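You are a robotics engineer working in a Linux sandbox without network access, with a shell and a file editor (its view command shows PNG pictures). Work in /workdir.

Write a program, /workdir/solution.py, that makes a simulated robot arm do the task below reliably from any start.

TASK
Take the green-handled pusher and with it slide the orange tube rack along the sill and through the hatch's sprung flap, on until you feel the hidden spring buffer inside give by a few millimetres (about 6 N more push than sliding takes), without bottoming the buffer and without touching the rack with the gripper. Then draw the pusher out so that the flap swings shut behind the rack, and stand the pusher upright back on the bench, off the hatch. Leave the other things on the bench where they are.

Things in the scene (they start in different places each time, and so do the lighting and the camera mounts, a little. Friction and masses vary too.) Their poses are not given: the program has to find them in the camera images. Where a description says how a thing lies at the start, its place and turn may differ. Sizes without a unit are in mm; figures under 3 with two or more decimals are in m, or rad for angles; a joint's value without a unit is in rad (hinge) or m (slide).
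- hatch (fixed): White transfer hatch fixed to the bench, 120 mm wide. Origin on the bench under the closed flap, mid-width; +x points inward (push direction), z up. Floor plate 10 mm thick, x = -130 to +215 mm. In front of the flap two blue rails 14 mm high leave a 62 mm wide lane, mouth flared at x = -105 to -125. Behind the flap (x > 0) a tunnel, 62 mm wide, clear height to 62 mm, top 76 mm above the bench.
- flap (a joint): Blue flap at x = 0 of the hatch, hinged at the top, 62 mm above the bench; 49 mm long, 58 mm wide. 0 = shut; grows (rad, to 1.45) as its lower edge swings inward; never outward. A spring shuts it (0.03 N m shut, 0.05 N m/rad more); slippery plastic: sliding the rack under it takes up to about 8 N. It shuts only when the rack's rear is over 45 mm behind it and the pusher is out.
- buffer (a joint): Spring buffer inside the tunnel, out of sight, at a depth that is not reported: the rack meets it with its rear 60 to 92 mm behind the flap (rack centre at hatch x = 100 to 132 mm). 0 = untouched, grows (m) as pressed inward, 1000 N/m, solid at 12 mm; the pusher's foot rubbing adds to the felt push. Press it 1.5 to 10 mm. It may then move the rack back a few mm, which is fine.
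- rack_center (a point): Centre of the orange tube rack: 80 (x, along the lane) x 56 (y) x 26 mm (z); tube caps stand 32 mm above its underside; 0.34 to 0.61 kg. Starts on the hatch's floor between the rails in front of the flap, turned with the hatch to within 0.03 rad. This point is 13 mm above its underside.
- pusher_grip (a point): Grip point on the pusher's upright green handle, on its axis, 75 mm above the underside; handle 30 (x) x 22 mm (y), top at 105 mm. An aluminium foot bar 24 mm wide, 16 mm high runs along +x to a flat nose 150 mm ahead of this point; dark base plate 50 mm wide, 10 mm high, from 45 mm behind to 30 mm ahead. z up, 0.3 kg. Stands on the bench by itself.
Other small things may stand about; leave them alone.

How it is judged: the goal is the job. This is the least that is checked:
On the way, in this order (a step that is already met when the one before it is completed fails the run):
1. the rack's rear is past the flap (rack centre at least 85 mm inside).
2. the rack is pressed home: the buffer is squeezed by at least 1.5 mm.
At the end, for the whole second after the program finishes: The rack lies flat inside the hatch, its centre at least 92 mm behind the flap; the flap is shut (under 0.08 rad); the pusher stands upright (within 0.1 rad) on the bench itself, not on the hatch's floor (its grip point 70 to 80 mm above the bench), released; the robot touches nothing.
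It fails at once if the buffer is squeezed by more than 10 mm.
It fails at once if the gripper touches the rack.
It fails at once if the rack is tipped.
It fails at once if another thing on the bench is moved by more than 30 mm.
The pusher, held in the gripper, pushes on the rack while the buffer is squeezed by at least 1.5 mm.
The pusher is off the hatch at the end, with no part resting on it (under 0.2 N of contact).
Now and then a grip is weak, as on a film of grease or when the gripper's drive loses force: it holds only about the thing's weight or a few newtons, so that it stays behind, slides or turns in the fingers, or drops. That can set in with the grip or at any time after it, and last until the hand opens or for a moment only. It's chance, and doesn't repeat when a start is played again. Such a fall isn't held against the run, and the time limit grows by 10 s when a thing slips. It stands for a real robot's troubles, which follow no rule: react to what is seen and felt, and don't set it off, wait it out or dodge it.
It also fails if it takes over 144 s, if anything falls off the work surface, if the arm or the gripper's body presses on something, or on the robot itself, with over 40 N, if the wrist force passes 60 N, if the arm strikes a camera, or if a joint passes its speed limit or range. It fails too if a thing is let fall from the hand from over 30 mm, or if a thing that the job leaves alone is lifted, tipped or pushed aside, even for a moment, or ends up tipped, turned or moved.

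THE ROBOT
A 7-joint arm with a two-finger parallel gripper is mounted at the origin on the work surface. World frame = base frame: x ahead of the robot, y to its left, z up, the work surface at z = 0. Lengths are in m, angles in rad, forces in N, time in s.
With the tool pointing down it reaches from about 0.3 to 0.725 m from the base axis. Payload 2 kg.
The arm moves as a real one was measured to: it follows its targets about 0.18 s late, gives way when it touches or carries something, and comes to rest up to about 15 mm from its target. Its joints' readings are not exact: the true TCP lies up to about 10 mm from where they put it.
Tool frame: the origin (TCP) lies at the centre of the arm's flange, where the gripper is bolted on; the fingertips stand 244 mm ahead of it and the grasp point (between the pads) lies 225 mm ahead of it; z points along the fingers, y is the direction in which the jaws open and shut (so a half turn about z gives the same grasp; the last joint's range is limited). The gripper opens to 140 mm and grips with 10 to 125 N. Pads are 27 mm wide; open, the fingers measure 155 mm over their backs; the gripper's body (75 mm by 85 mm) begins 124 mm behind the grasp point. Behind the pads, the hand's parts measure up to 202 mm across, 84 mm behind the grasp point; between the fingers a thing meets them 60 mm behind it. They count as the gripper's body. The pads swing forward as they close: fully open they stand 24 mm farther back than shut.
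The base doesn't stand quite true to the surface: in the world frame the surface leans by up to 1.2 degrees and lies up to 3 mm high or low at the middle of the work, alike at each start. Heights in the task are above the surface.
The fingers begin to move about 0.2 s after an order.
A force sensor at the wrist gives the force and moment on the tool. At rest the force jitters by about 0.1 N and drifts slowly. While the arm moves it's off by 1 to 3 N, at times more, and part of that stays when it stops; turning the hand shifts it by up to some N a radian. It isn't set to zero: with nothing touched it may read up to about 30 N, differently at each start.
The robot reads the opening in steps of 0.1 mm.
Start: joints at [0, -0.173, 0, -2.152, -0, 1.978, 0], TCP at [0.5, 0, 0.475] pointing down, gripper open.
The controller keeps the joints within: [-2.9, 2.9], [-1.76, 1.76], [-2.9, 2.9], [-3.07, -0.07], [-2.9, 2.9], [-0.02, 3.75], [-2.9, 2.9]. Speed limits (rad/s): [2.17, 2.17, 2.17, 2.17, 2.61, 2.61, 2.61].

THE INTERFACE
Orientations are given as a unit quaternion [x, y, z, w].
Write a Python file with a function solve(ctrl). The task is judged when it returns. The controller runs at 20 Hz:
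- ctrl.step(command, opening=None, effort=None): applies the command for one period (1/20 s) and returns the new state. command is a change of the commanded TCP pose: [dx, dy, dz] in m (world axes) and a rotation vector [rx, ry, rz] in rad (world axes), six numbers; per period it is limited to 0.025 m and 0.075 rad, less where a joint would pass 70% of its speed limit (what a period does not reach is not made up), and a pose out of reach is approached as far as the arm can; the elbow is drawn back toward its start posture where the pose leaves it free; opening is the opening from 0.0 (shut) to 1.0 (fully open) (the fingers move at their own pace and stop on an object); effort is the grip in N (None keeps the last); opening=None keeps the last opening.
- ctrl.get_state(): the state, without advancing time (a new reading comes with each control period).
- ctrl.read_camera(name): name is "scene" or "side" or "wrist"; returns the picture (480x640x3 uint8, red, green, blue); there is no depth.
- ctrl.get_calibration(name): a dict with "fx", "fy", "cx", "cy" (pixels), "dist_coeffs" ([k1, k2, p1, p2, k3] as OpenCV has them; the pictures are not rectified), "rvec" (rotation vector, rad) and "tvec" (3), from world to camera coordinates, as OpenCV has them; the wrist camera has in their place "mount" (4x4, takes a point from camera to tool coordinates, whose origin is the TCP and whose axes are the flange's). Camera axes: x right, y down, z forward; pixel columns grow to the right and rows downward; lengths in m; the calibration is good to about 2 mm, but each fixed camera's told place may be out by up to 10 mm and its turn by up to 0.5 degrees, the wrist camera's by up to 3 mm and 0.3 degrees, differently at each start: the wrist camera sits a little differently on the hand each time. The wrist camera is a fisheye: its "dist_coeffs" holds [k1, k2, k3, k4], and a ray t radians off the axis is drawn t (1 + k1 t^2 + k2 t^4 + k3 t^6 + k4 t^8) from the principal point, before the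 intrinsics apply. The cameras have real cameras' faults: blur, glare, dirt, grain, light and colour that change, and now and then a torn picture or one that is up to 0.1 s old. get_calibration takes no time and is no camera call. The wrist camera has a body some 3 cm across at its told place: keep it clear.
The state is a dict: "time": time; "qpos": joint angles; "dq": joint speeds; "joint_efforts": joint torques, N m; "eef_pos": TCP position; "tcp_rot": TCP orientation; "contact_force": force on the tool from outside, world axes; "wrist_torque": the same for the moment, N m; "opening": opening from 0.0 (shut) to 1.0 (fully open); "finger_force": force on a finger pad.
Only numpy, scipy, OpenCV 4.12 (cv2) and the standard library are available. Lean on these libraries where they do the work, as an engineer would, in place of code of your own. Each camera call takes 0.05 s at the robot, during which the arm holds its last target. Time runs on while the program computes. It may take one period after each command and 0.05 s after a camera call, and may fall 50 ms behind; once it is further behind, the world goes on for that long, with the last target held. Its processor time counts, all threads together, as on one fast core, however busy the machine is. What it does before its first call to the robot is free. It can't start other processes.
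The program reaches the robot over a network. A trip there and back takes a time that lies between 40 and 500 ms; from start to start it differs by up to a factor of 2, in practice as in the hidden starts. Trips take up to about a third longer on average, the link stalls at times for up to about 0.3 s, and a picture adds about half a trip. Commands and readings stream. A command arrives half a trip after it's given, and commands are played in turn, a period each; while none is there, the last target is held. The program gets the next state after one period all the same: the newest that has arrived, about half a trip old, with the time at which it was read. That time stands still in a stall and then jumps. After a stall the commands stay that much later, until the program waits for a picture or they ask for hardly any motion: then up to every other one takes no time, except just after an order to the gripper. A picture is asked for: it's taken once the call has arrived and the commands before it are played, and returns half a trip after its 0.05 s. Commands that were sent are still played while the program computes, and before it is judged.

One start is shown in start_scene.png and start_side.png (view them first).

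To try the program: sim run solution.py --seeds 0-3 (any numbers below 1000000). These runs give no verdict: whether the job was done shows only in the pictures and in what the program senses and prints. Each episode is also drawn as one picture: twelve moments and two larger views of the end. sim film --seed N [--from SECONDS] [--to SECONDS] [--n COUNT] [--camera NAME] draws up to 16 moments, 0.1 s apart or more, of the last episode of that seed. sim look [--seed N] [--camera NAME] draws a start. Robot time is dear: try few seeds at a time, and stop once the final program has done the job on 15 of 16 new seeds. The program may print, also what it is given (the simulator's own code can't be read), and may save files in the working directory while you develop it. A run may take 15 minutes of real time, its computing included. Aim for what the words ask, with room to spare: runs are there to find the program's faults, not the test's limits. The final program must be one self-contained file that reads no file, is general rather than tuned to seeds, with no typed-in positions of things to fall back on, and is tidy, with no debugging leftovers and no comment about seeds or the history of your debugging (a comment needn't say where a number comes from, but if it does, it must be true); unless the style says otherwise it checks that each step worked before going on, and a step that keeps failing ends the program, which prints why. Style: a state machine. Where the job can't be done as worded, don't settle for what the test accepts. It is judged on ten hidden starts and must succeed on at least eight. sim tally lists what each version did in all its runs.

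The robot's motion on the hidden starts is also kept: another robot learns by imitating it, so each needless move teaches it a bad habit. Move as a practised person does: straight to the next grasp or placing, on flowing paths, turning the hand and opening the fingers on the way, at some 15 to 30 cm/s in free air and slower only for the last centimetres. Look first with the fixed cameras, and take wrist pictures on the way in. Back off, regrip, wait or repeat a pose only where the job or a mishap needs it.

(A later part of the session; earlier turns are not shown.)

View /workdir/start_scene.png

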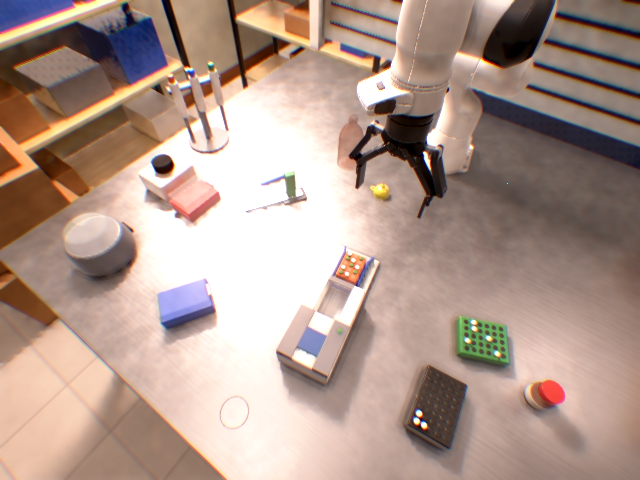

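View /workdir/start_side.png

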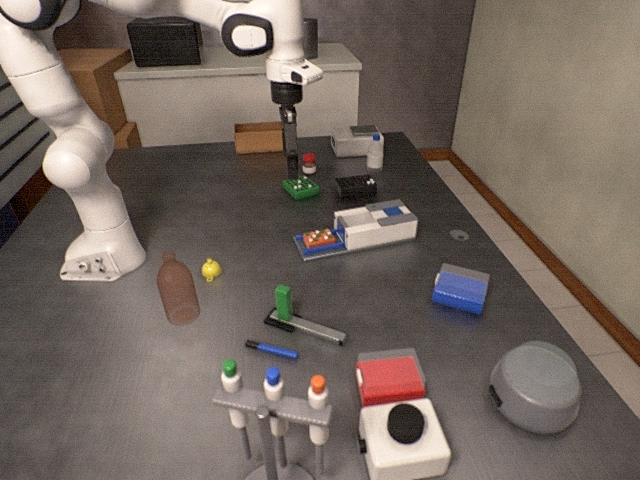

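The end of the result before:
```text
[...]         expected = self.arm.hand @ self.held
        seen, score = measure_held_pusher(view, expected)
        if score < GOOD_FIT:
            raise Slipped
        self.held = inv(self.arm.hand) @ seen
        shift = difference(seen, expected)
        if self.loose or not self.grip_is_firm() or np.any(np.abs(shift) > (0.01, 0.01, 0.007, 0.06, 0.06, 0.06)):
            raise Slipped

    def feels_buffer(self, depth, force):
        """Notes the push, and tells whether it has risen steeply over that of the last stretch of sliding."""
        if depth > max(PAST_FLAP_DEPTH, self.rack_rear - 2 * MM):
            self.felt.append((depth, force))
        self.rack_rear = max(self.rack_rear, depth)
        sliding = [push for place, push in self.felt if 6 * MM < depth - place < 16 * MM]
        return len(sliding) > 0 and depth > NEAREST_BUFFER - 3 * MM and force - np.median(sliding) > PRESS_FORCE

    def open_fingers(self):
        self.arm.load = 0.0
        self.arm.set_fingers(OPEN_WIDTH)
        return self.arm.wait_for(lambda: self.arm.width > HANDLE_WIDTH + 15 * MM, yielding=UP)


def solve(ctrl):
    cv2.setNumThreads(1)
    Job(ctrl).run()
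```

```bash
cd /workdir; python3 - <<'E'
s=open('main.py').read()
s=s.replace("PRESS_FORCE = 4.0  # the commands under way by then add the rest of about 6 N","PRESS_FORCE = 3.6  # over sliding; the commands under way by then bring it to about 6 N")
s=s.replace("        self.image = image\n","        self.image = image  #D\n")
s=s.replace("    return agreed_pose(HATCH, views, spots, turned(pose((-RACK_START[0, 3], 0, 0)), PATTERN_YAWS[layer] + EITHER_WAY))[0]","    beyond_rack = pose((-RACK_START[0, 3], 0, 0))\n    return agreed_pose(HATCH, views, spots, turned(beyond_rack, PATTERN_YAWS[layer] + EITHER_WAY))[0]")
s=s.replace("Tries each guess at all level shifts within spans along and across its heading, and returns the best few poses.","The best few poses among the guesses, each shifted up to spans along and across its heading.")
s=s.replace("RACK_START = pose(np.array([-55, 0, 23]) * MM)  # the middle of the lane, where searches for the rack begin","RACK_START = pose(np.array([-55, 0, 23]) * MM)  # in the hatch's frame; searches for the rack spread out from here").replace("RACK_START","MID_LANE")
s=s.replace("[level @ pose(rotvec=(0, pitch, 0)) for level in","[place @ pose(rotvec=(0, pitch, 0)) for place in")
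s=s.replace("% 3 == 0)\n","% 3 == 0)  # foreshortened edges get fewer points\n")
s=s.replace("        for scale in np.geomspace","        # Reweighted least squares with a narrowing Cauchy loss sheds the false matches.\n        for scale in np.geomspace")
a=s.index("def to_vector");b=s.index("class Arm");h=s[a:b];s=s[:a]+s[b:];s=s.replace("def apply(",h+"def apply(")
s=s.replace("    def step(self, target, yielding=None):\n",'    def step(self, target, yielding=None):\n        """Commands a hand pose for one period, with the lead against friction and load and the trim added."""\n')
open('main.py','w').write(s)
E
grep -v '#D$' main.py > solution.py; awk 'length>120' solution.py; grep -n -E 'print|note\(|shot\(|open\(' solution.py; for r in 100-103 104-107; do sim run solution.py --seeds $r | tee -a final.txt | grep -v -E 'printed|drawn'; done
```

```text
666:                print(f"Giving up after {MAX_VISITS} tries at '{state.__name__}': {self.trouble}.")
675:        print(f"{self.arm.state['time']:.1f} s: {trouble}.")
820:        print("Done: the rack is pressed home, the flap is shut and the pusher stands on the bench.")
seed 100: ran (32.14 s, 0.92 s of it while the program computed)
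  peaks (forces smoothed over 0.04 s; joint_speed as a share of its limit): {'wrist_N': 8.37, 'joint_speed': 0.47}
    Done: the rack is pressed home, the flap is shut and the pusher stands on the bench.
seed 101: ran (32.28 s, 0.97 s of it while the program computed)
  peaks (forces smoothed over 0.04 s; joint_speed as a share of its limit): {'wrist_N': 8.07, 'joint_speed': 0.62}
    Done: the rack is pressed home, the flap is shut and the pusher stands on the bench.
seed 102: ran (29.15 s, 0.99 s of it while the program computed)
  peaks (forces smoothed over 0.04 s; joint_speed as a share of its limit): {'wrist_N': 8.43, 'joint_speed': 0.55}
    Done: the rack is pressed home, the flap is shut and the pusher stands on the bench.
seed 103: ran (32.16 s, 0.95 s of it while the program computed)
  peaks (forces smoothed over 0.04 s; joint_speed as a share of its limit): {'wrist_N': 8.73, 'joint_speed': 0.58}
    Done: the rack is pressed home, the flap is shut and the pusher stands on the bench.
4 run
seed 104: ran (30.25 s, 0.9 s of it while the program computed)
  peaks (forces smoothed over 0.04 s; joint_speed as a share of its limit): {'wrist_N': 8.49, 'joint_speed': 0.4}
    Done: the rack is pressed home, the flap is shut and the pusher stands on the bench.
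seed 105: ran (29.98 s, 0.88 s of it while the program computed)
  peaks (forces smoothed over 0.04 s; joint_speed as a share of its limit): {'wrist_N': 9.16, 'joint_speed': 0.38}
    Done: the rack is pressed home, the flap is shut and the pusher stands on the bench.
seed 106: ran (34.84 s, 0.9 s of it while the program computed)
  peaks (forces smoothed over 0.04 s; joint_speed as a share of its limit): {'wrist_N': 8.72, 'joint_speed': 0.52}
    Done: the rack is pressed home, the flap is shut and the pusher stands on the bench.
seed 107: ran (29.47 s, 0.9 s of it while the program computed)
  peaks (forces smoothed over 0.04 s; joint_speed as a share of its limit): {'wrist_N': 8.58, 'joint_speed': 0.28}
    Done: the rack is pressed home, the flap is shut and the pusher stands on the bench.
4 run
```

```bash
cd /workdir; for r in 108-111 112-115; do sim run solution.py --seeds $r | tee -a final.txt | grep -v -E 'printed|drawn'; done
python3 - <<'E'
import re,cv2,numpy as np,off
A=[];B=[]
for s,f in re.findall(r'seed (\d+) drawn, picture: (\S+)',open('final.txt').read()):
    im=cv2.imread(f);e=cv2.resize(im[675:],None,fx=.53,fy=.53,interpolation=cv2.INTER_AREA);cv2.putText(e,s,(70,20),0,.6,(0,0,255),2);A.append(e)
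    a,b=[cv2.cvtColor(x,cv2.COLOR_BGR2GRAY) for x in (im[:225,:300],im[450:675,900:])]
    B.append(cv2.resize(np.dstack([a,a,b])[20:200,20:260],None,fx=2,fy=2))
off.sheet(A,3);off.sheet(B,4,'p.png')
E
sim tally | tail -8
```

View /workdir/t.png

View /workdir/p.png

```text
seed 108: ran (31.87 s, 0.89 s of it while the program computed)
  peaks (forces smoothed over 0.04 s; joint_speed as a share of its limit): {'wrist_N': 8.35, 'joint_speed': 0.38}
    Done: the rack is pressed home, the flap is shut and the pusher stands on the bench.
seed 109: ran (30.66 s, 0.91 s of it while the program computed)
  peaks (forces smoothed over 0.04 s; joint_speed as a share of its limit): {'wrist_N': 8.47, 'joint_speed': 0.34}
    Done: the rack is pressed home, the flap is shut and the pusher stands on the bench.
seed 110: ran (37.21 s, 1.19 s of it while the program computed)
  peaks (forces smoothed over 0.04 s; joint_speed as a share of its limit): {'wrist_N': 8.34, 'joint_speed': 0.46}
    11.0 s: the pusher slipped in the fingers.
    Done: the rack is pressed home, the flap is shut and the pusher stands on the bench.
seed 111: ran (29.54 s, 0.91 s of it while the program computed)
  peaks (forces smoothed over 0.04 s; joint_speed as a share of its limit): {'wrist_N': 7.7, 'joint_speed': 0.33}
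    Done: the rack is pressed home, the flap is shut and the pusher stands on the bench.
4 run
seed 112: ran (30.03 s, 0.9 s of it while the program computed)
  peaks (forces smoothed over 0.04 s; joint_speed as a share of its limit): {'wrist_N': 8.94, 'joint_speed': 0.3}
    Done: the rack is pressed home, the flap is shut and the pusher stands on the bench.
seed 113: ran (29.59 s, 0.92 s of it while the program computed)
  peaks (forces smoothed over 0.04 s; joint_speed as a share of its limit): {'wrist_N': 8.22, 'joint_speed': 0.27}
    Done: the rack is pressed home, the flap is shut and the pusher stands on the bench.
seed 114: ran (30.77 s, 0.91 s of it while the program computed)
  peaks (forces smoothed over 0.04 s; joint_speed as a share of its limit): {'wrist_N': 7.91, 'joint_speed': 0.51}
    Done: the rack is pressed home, the flap is shut and the pusher stands on the bench.
seed 115: ran (28.77 s, 0.88 s of it while the program computed)
  peaks (forces smoothed over 0.04 s; joint_speed as a share of its limit): {'wrist_N': 8.31, 'joint_speed': 0.4}
    Done: the rack is pressed home, the flap is shut and the pusher stands on the bench.
4 run
version 11, dev.py: 1 runs, on seeds 15; peak wrist force 8 N, highest fall 0 mm, largest shift of a thing to be left alone 2 mm
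version 12, dev.py: 1 runs, on seeds 12; peak wrist force 6 N, highest fall 60 mm, largest shift of a thing to be left alone 0 mm
version 13, dev.py: 1 runs, on seeds 18; peak wrist force 9 N, highest fall 20 mm, largest shift of a thing to be left alone 0 mm
version 14, dev.py: 1 runs, on seeds 16; peak wrist force 8 N, highest fall 72 mm, largest shift of a thing to be left alone 0 mm
version 15, dev.py: 1 runs, on seeds 12; peak wrist force 9 N, highest fall 57 mm, largest shift of a thing to be left alone 0 mm
version 16, dev.py: 1 runs, on seeds 17; peak wrist force 8 N, highest fall 0 mm, largest shift of a thing to be left alone 0 mm
version 17, dev.py: 1 runs, on seeds 19; peak wrist force 9 N, highest fall 56 mm, largest shift of a thing to be left alone 0 mm
version 18, solution.py as it stands: 16 runs, on seeds 100-115; peak wrist force 9 N, highest fall 1 mm, largest shift of a thing to be left alone 0 mm
```

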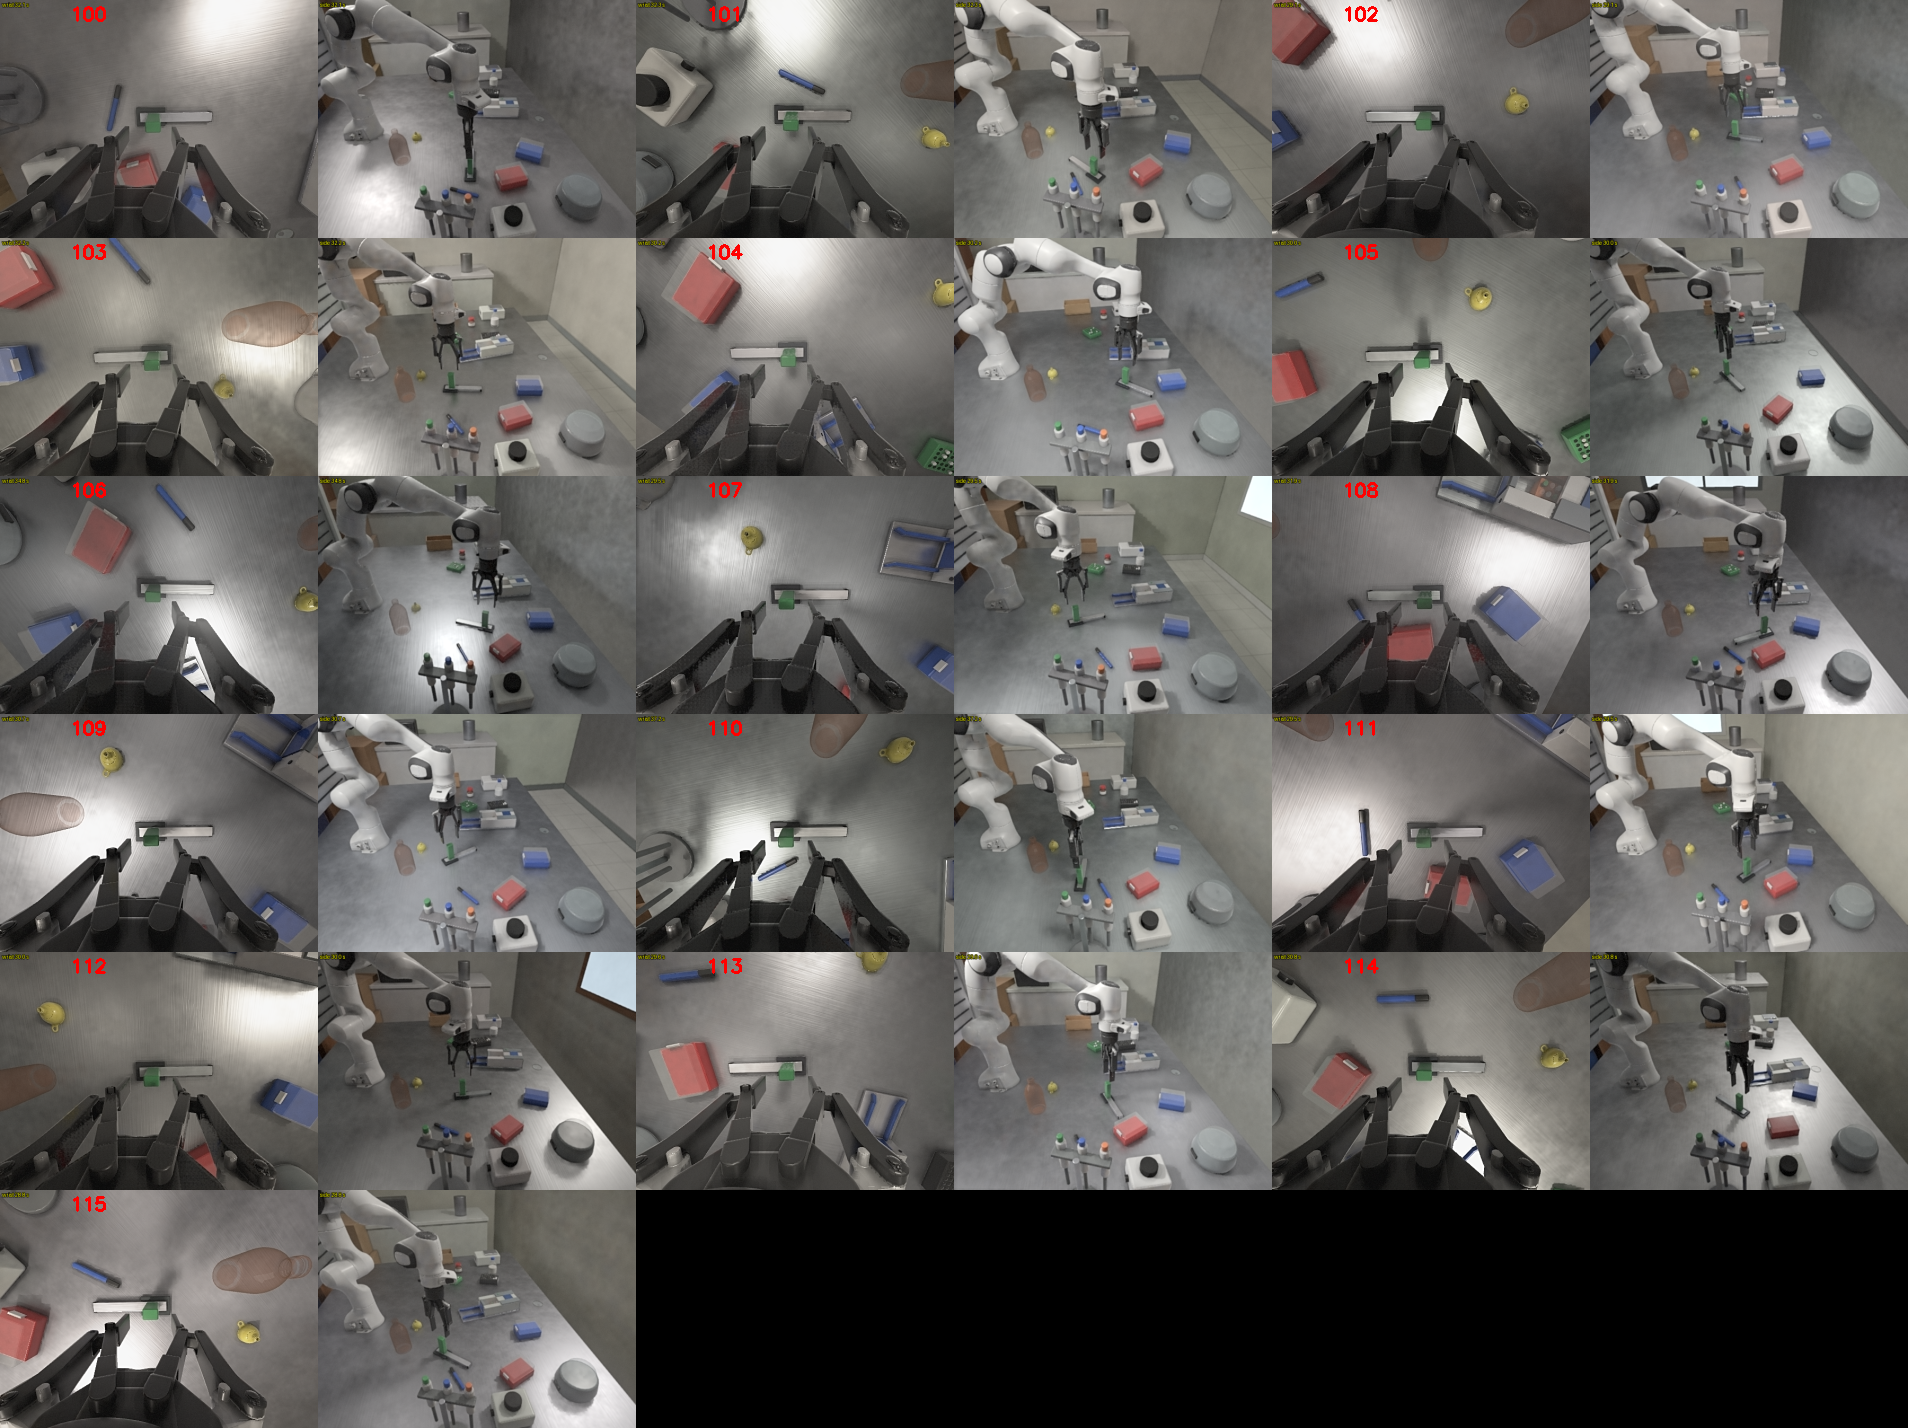

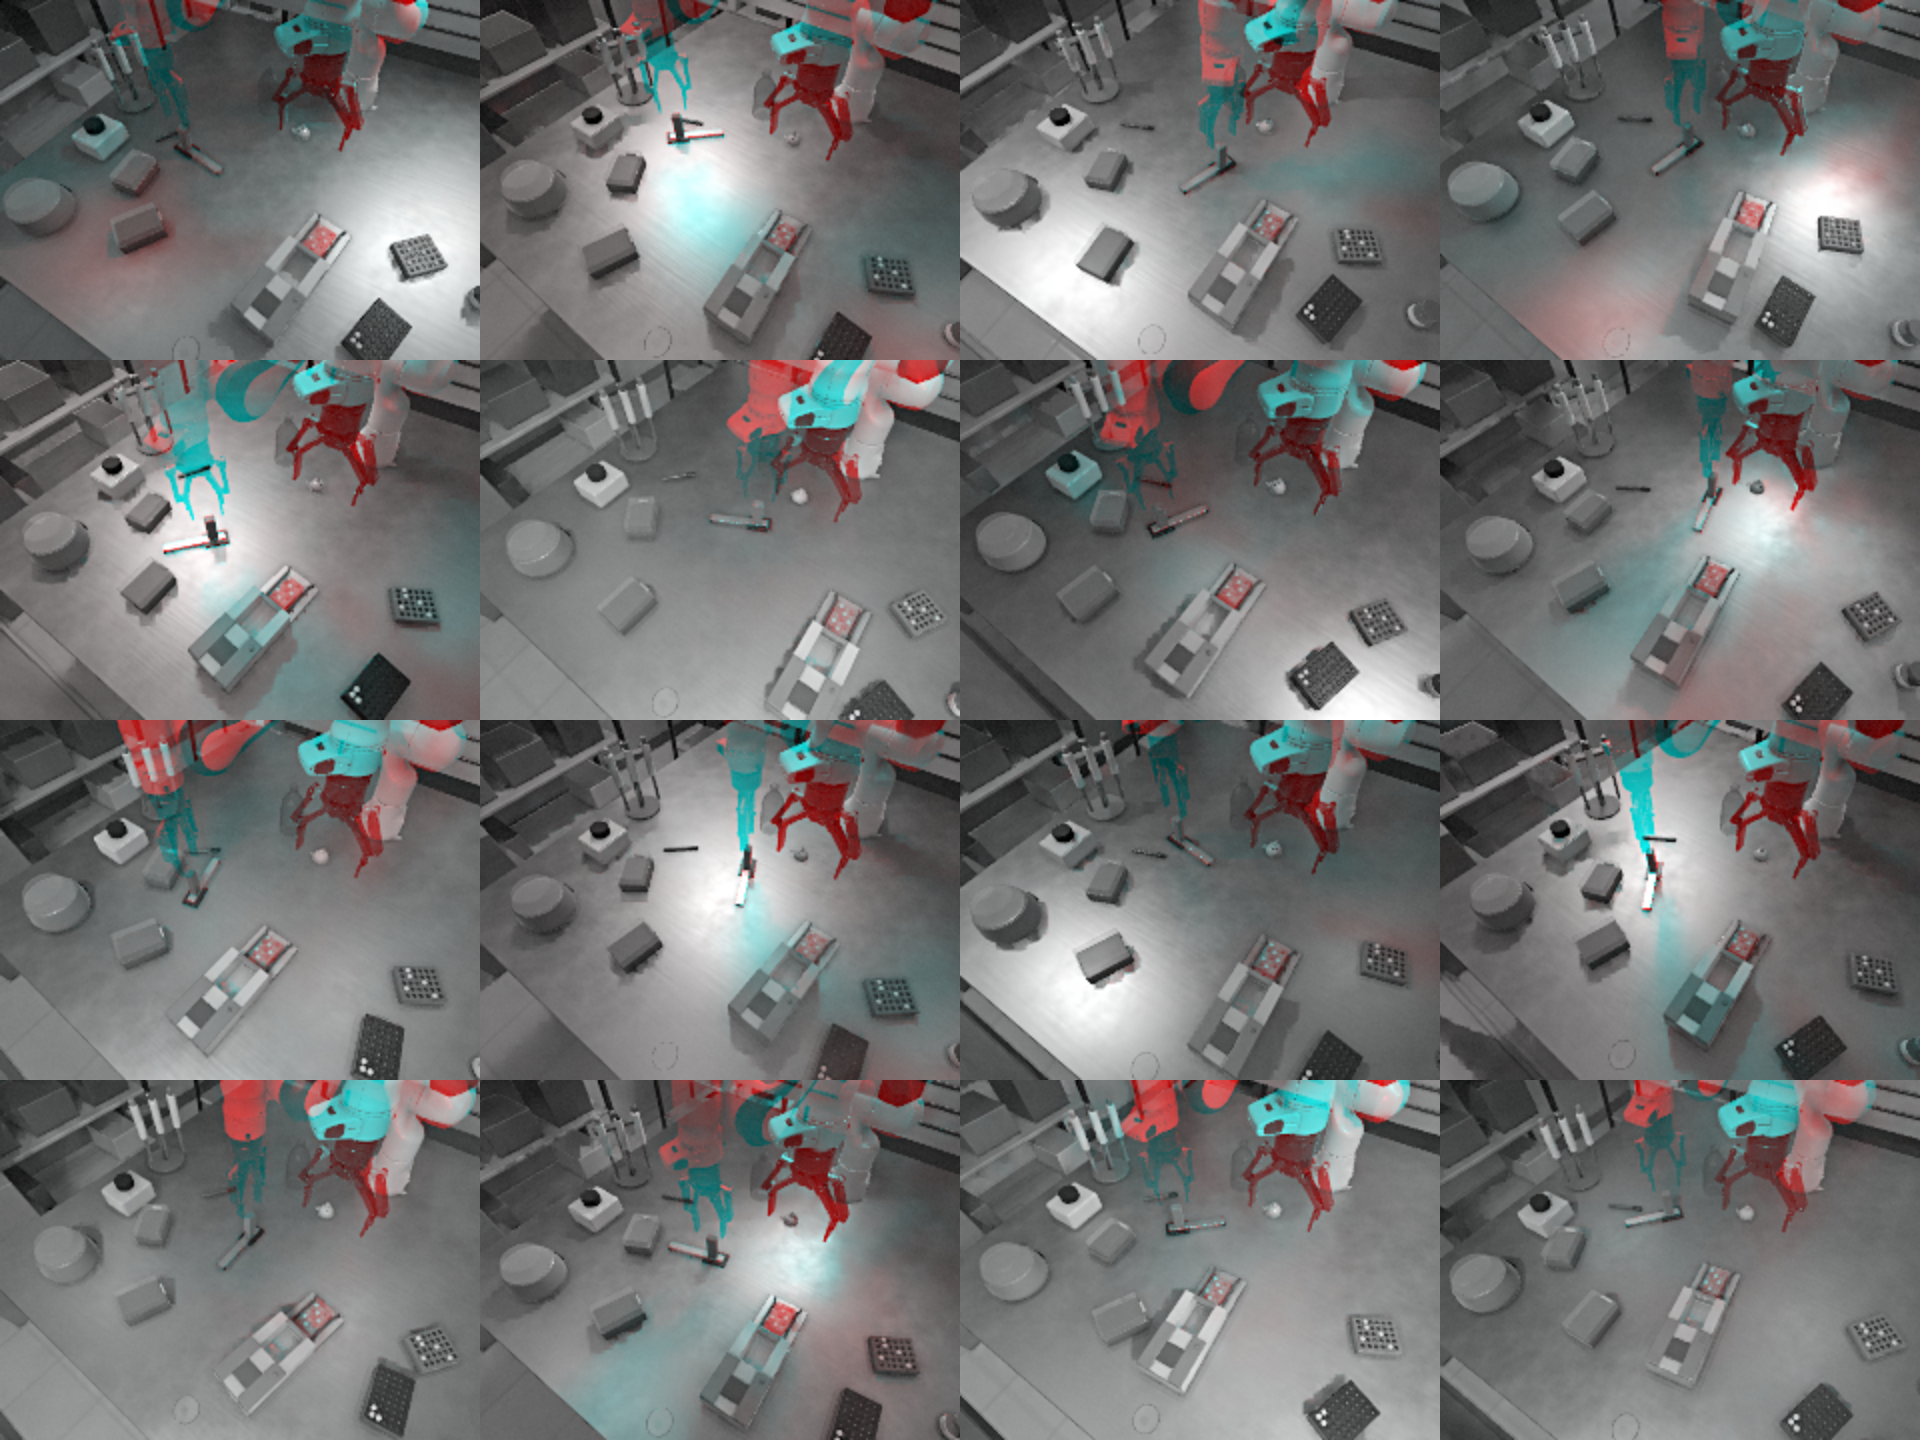

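```bash
cd /workdir; sim tally | head -11; sim film --seed 15 --from 7.5 --to 13 --n 12 --camera scene; cp $(ls -t pics/part* | head -1) f.png; python3 -c "
import off,cv2,numpy as np
log,pics,N=off.load(15)
im=cv2.imread('pics/film_46_15.png');a,b=[cv2.cvtColor(x,cv2.COLOR_BGR2GRAY) for x in (im[:225,:300],im[450:675,900:])]
off.sheet([p[2][...,::-1] for p in pics]+[cv2.resize(np.dstack([a,a,b]),(640,480))],3)
S=[l[2] for l in log];off.plot([s['time'] for s in S],[('F',[s['contact_force']-S[0]['contact_force'] for s in S]),('M',[s['wrist_torque']-S[0]['wrist_torque'] for s in S])],H=300)"
```

View /workdir/t.png

View /workdir/p.png

```text
versions 1-6: 37 runs
version 7, dev.py: 5 runs, on seeds 6-7,9-11; peak wrist force 9 N, highest fall 0 mm, largest shift of a thing to be left alone 0 mm
version 8, dev.py: 1 runs, on seeds 12; peak wrist force 6 N, highest fall 58 mm, largest shift of a thing to be left alone 0 mm
version 9, dev.py: 1 runs, on seeds 13; peak wrist force 14 N, highest fall 1 mm, largest shift of a thing to be left alone 0 mm
version 10, dev.py: 1 runs, on seeds 14; peak wrist force 9 N, highest fall 21 mm, largest shift of a thing to be left alone 0 mm
version 11, dev.py: 1 runs, on seeds 15; peak wrist force 8 N, highest fall 0 mm, largest shift of a thing to be left alone 2 mm
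version 12, dev.py: 1 runs, on seeds 12; peak wrist force 6 N, highest fall 60 mm, largest shift of a thing to be left alone 0 mm
version 13, dev.py: 1 runs, on seeds 18; peak wrist force 9 N, highest fall 20 mm, largest shift of a thing to be left alone 0 mm
version 14, dev.py: 1 runs, on seeds 16; peak wrist force 8 N, highest fall 72 mm, largest shift of a thing to be left alone 0 mm
version 15, dev.py: 1 runs, on seeds 12; peak wrist force 9 N, highest fall 57 mm, largest shift of a thing to be left alone 0 mm
version 16, dev.py: 1 runs, on seeds 17; peak wrist force 8 N, highest fall 0 mm, largest shift of a thing to be left alone 0 mm
picture: /workdir/pics/part_2_15.png
```

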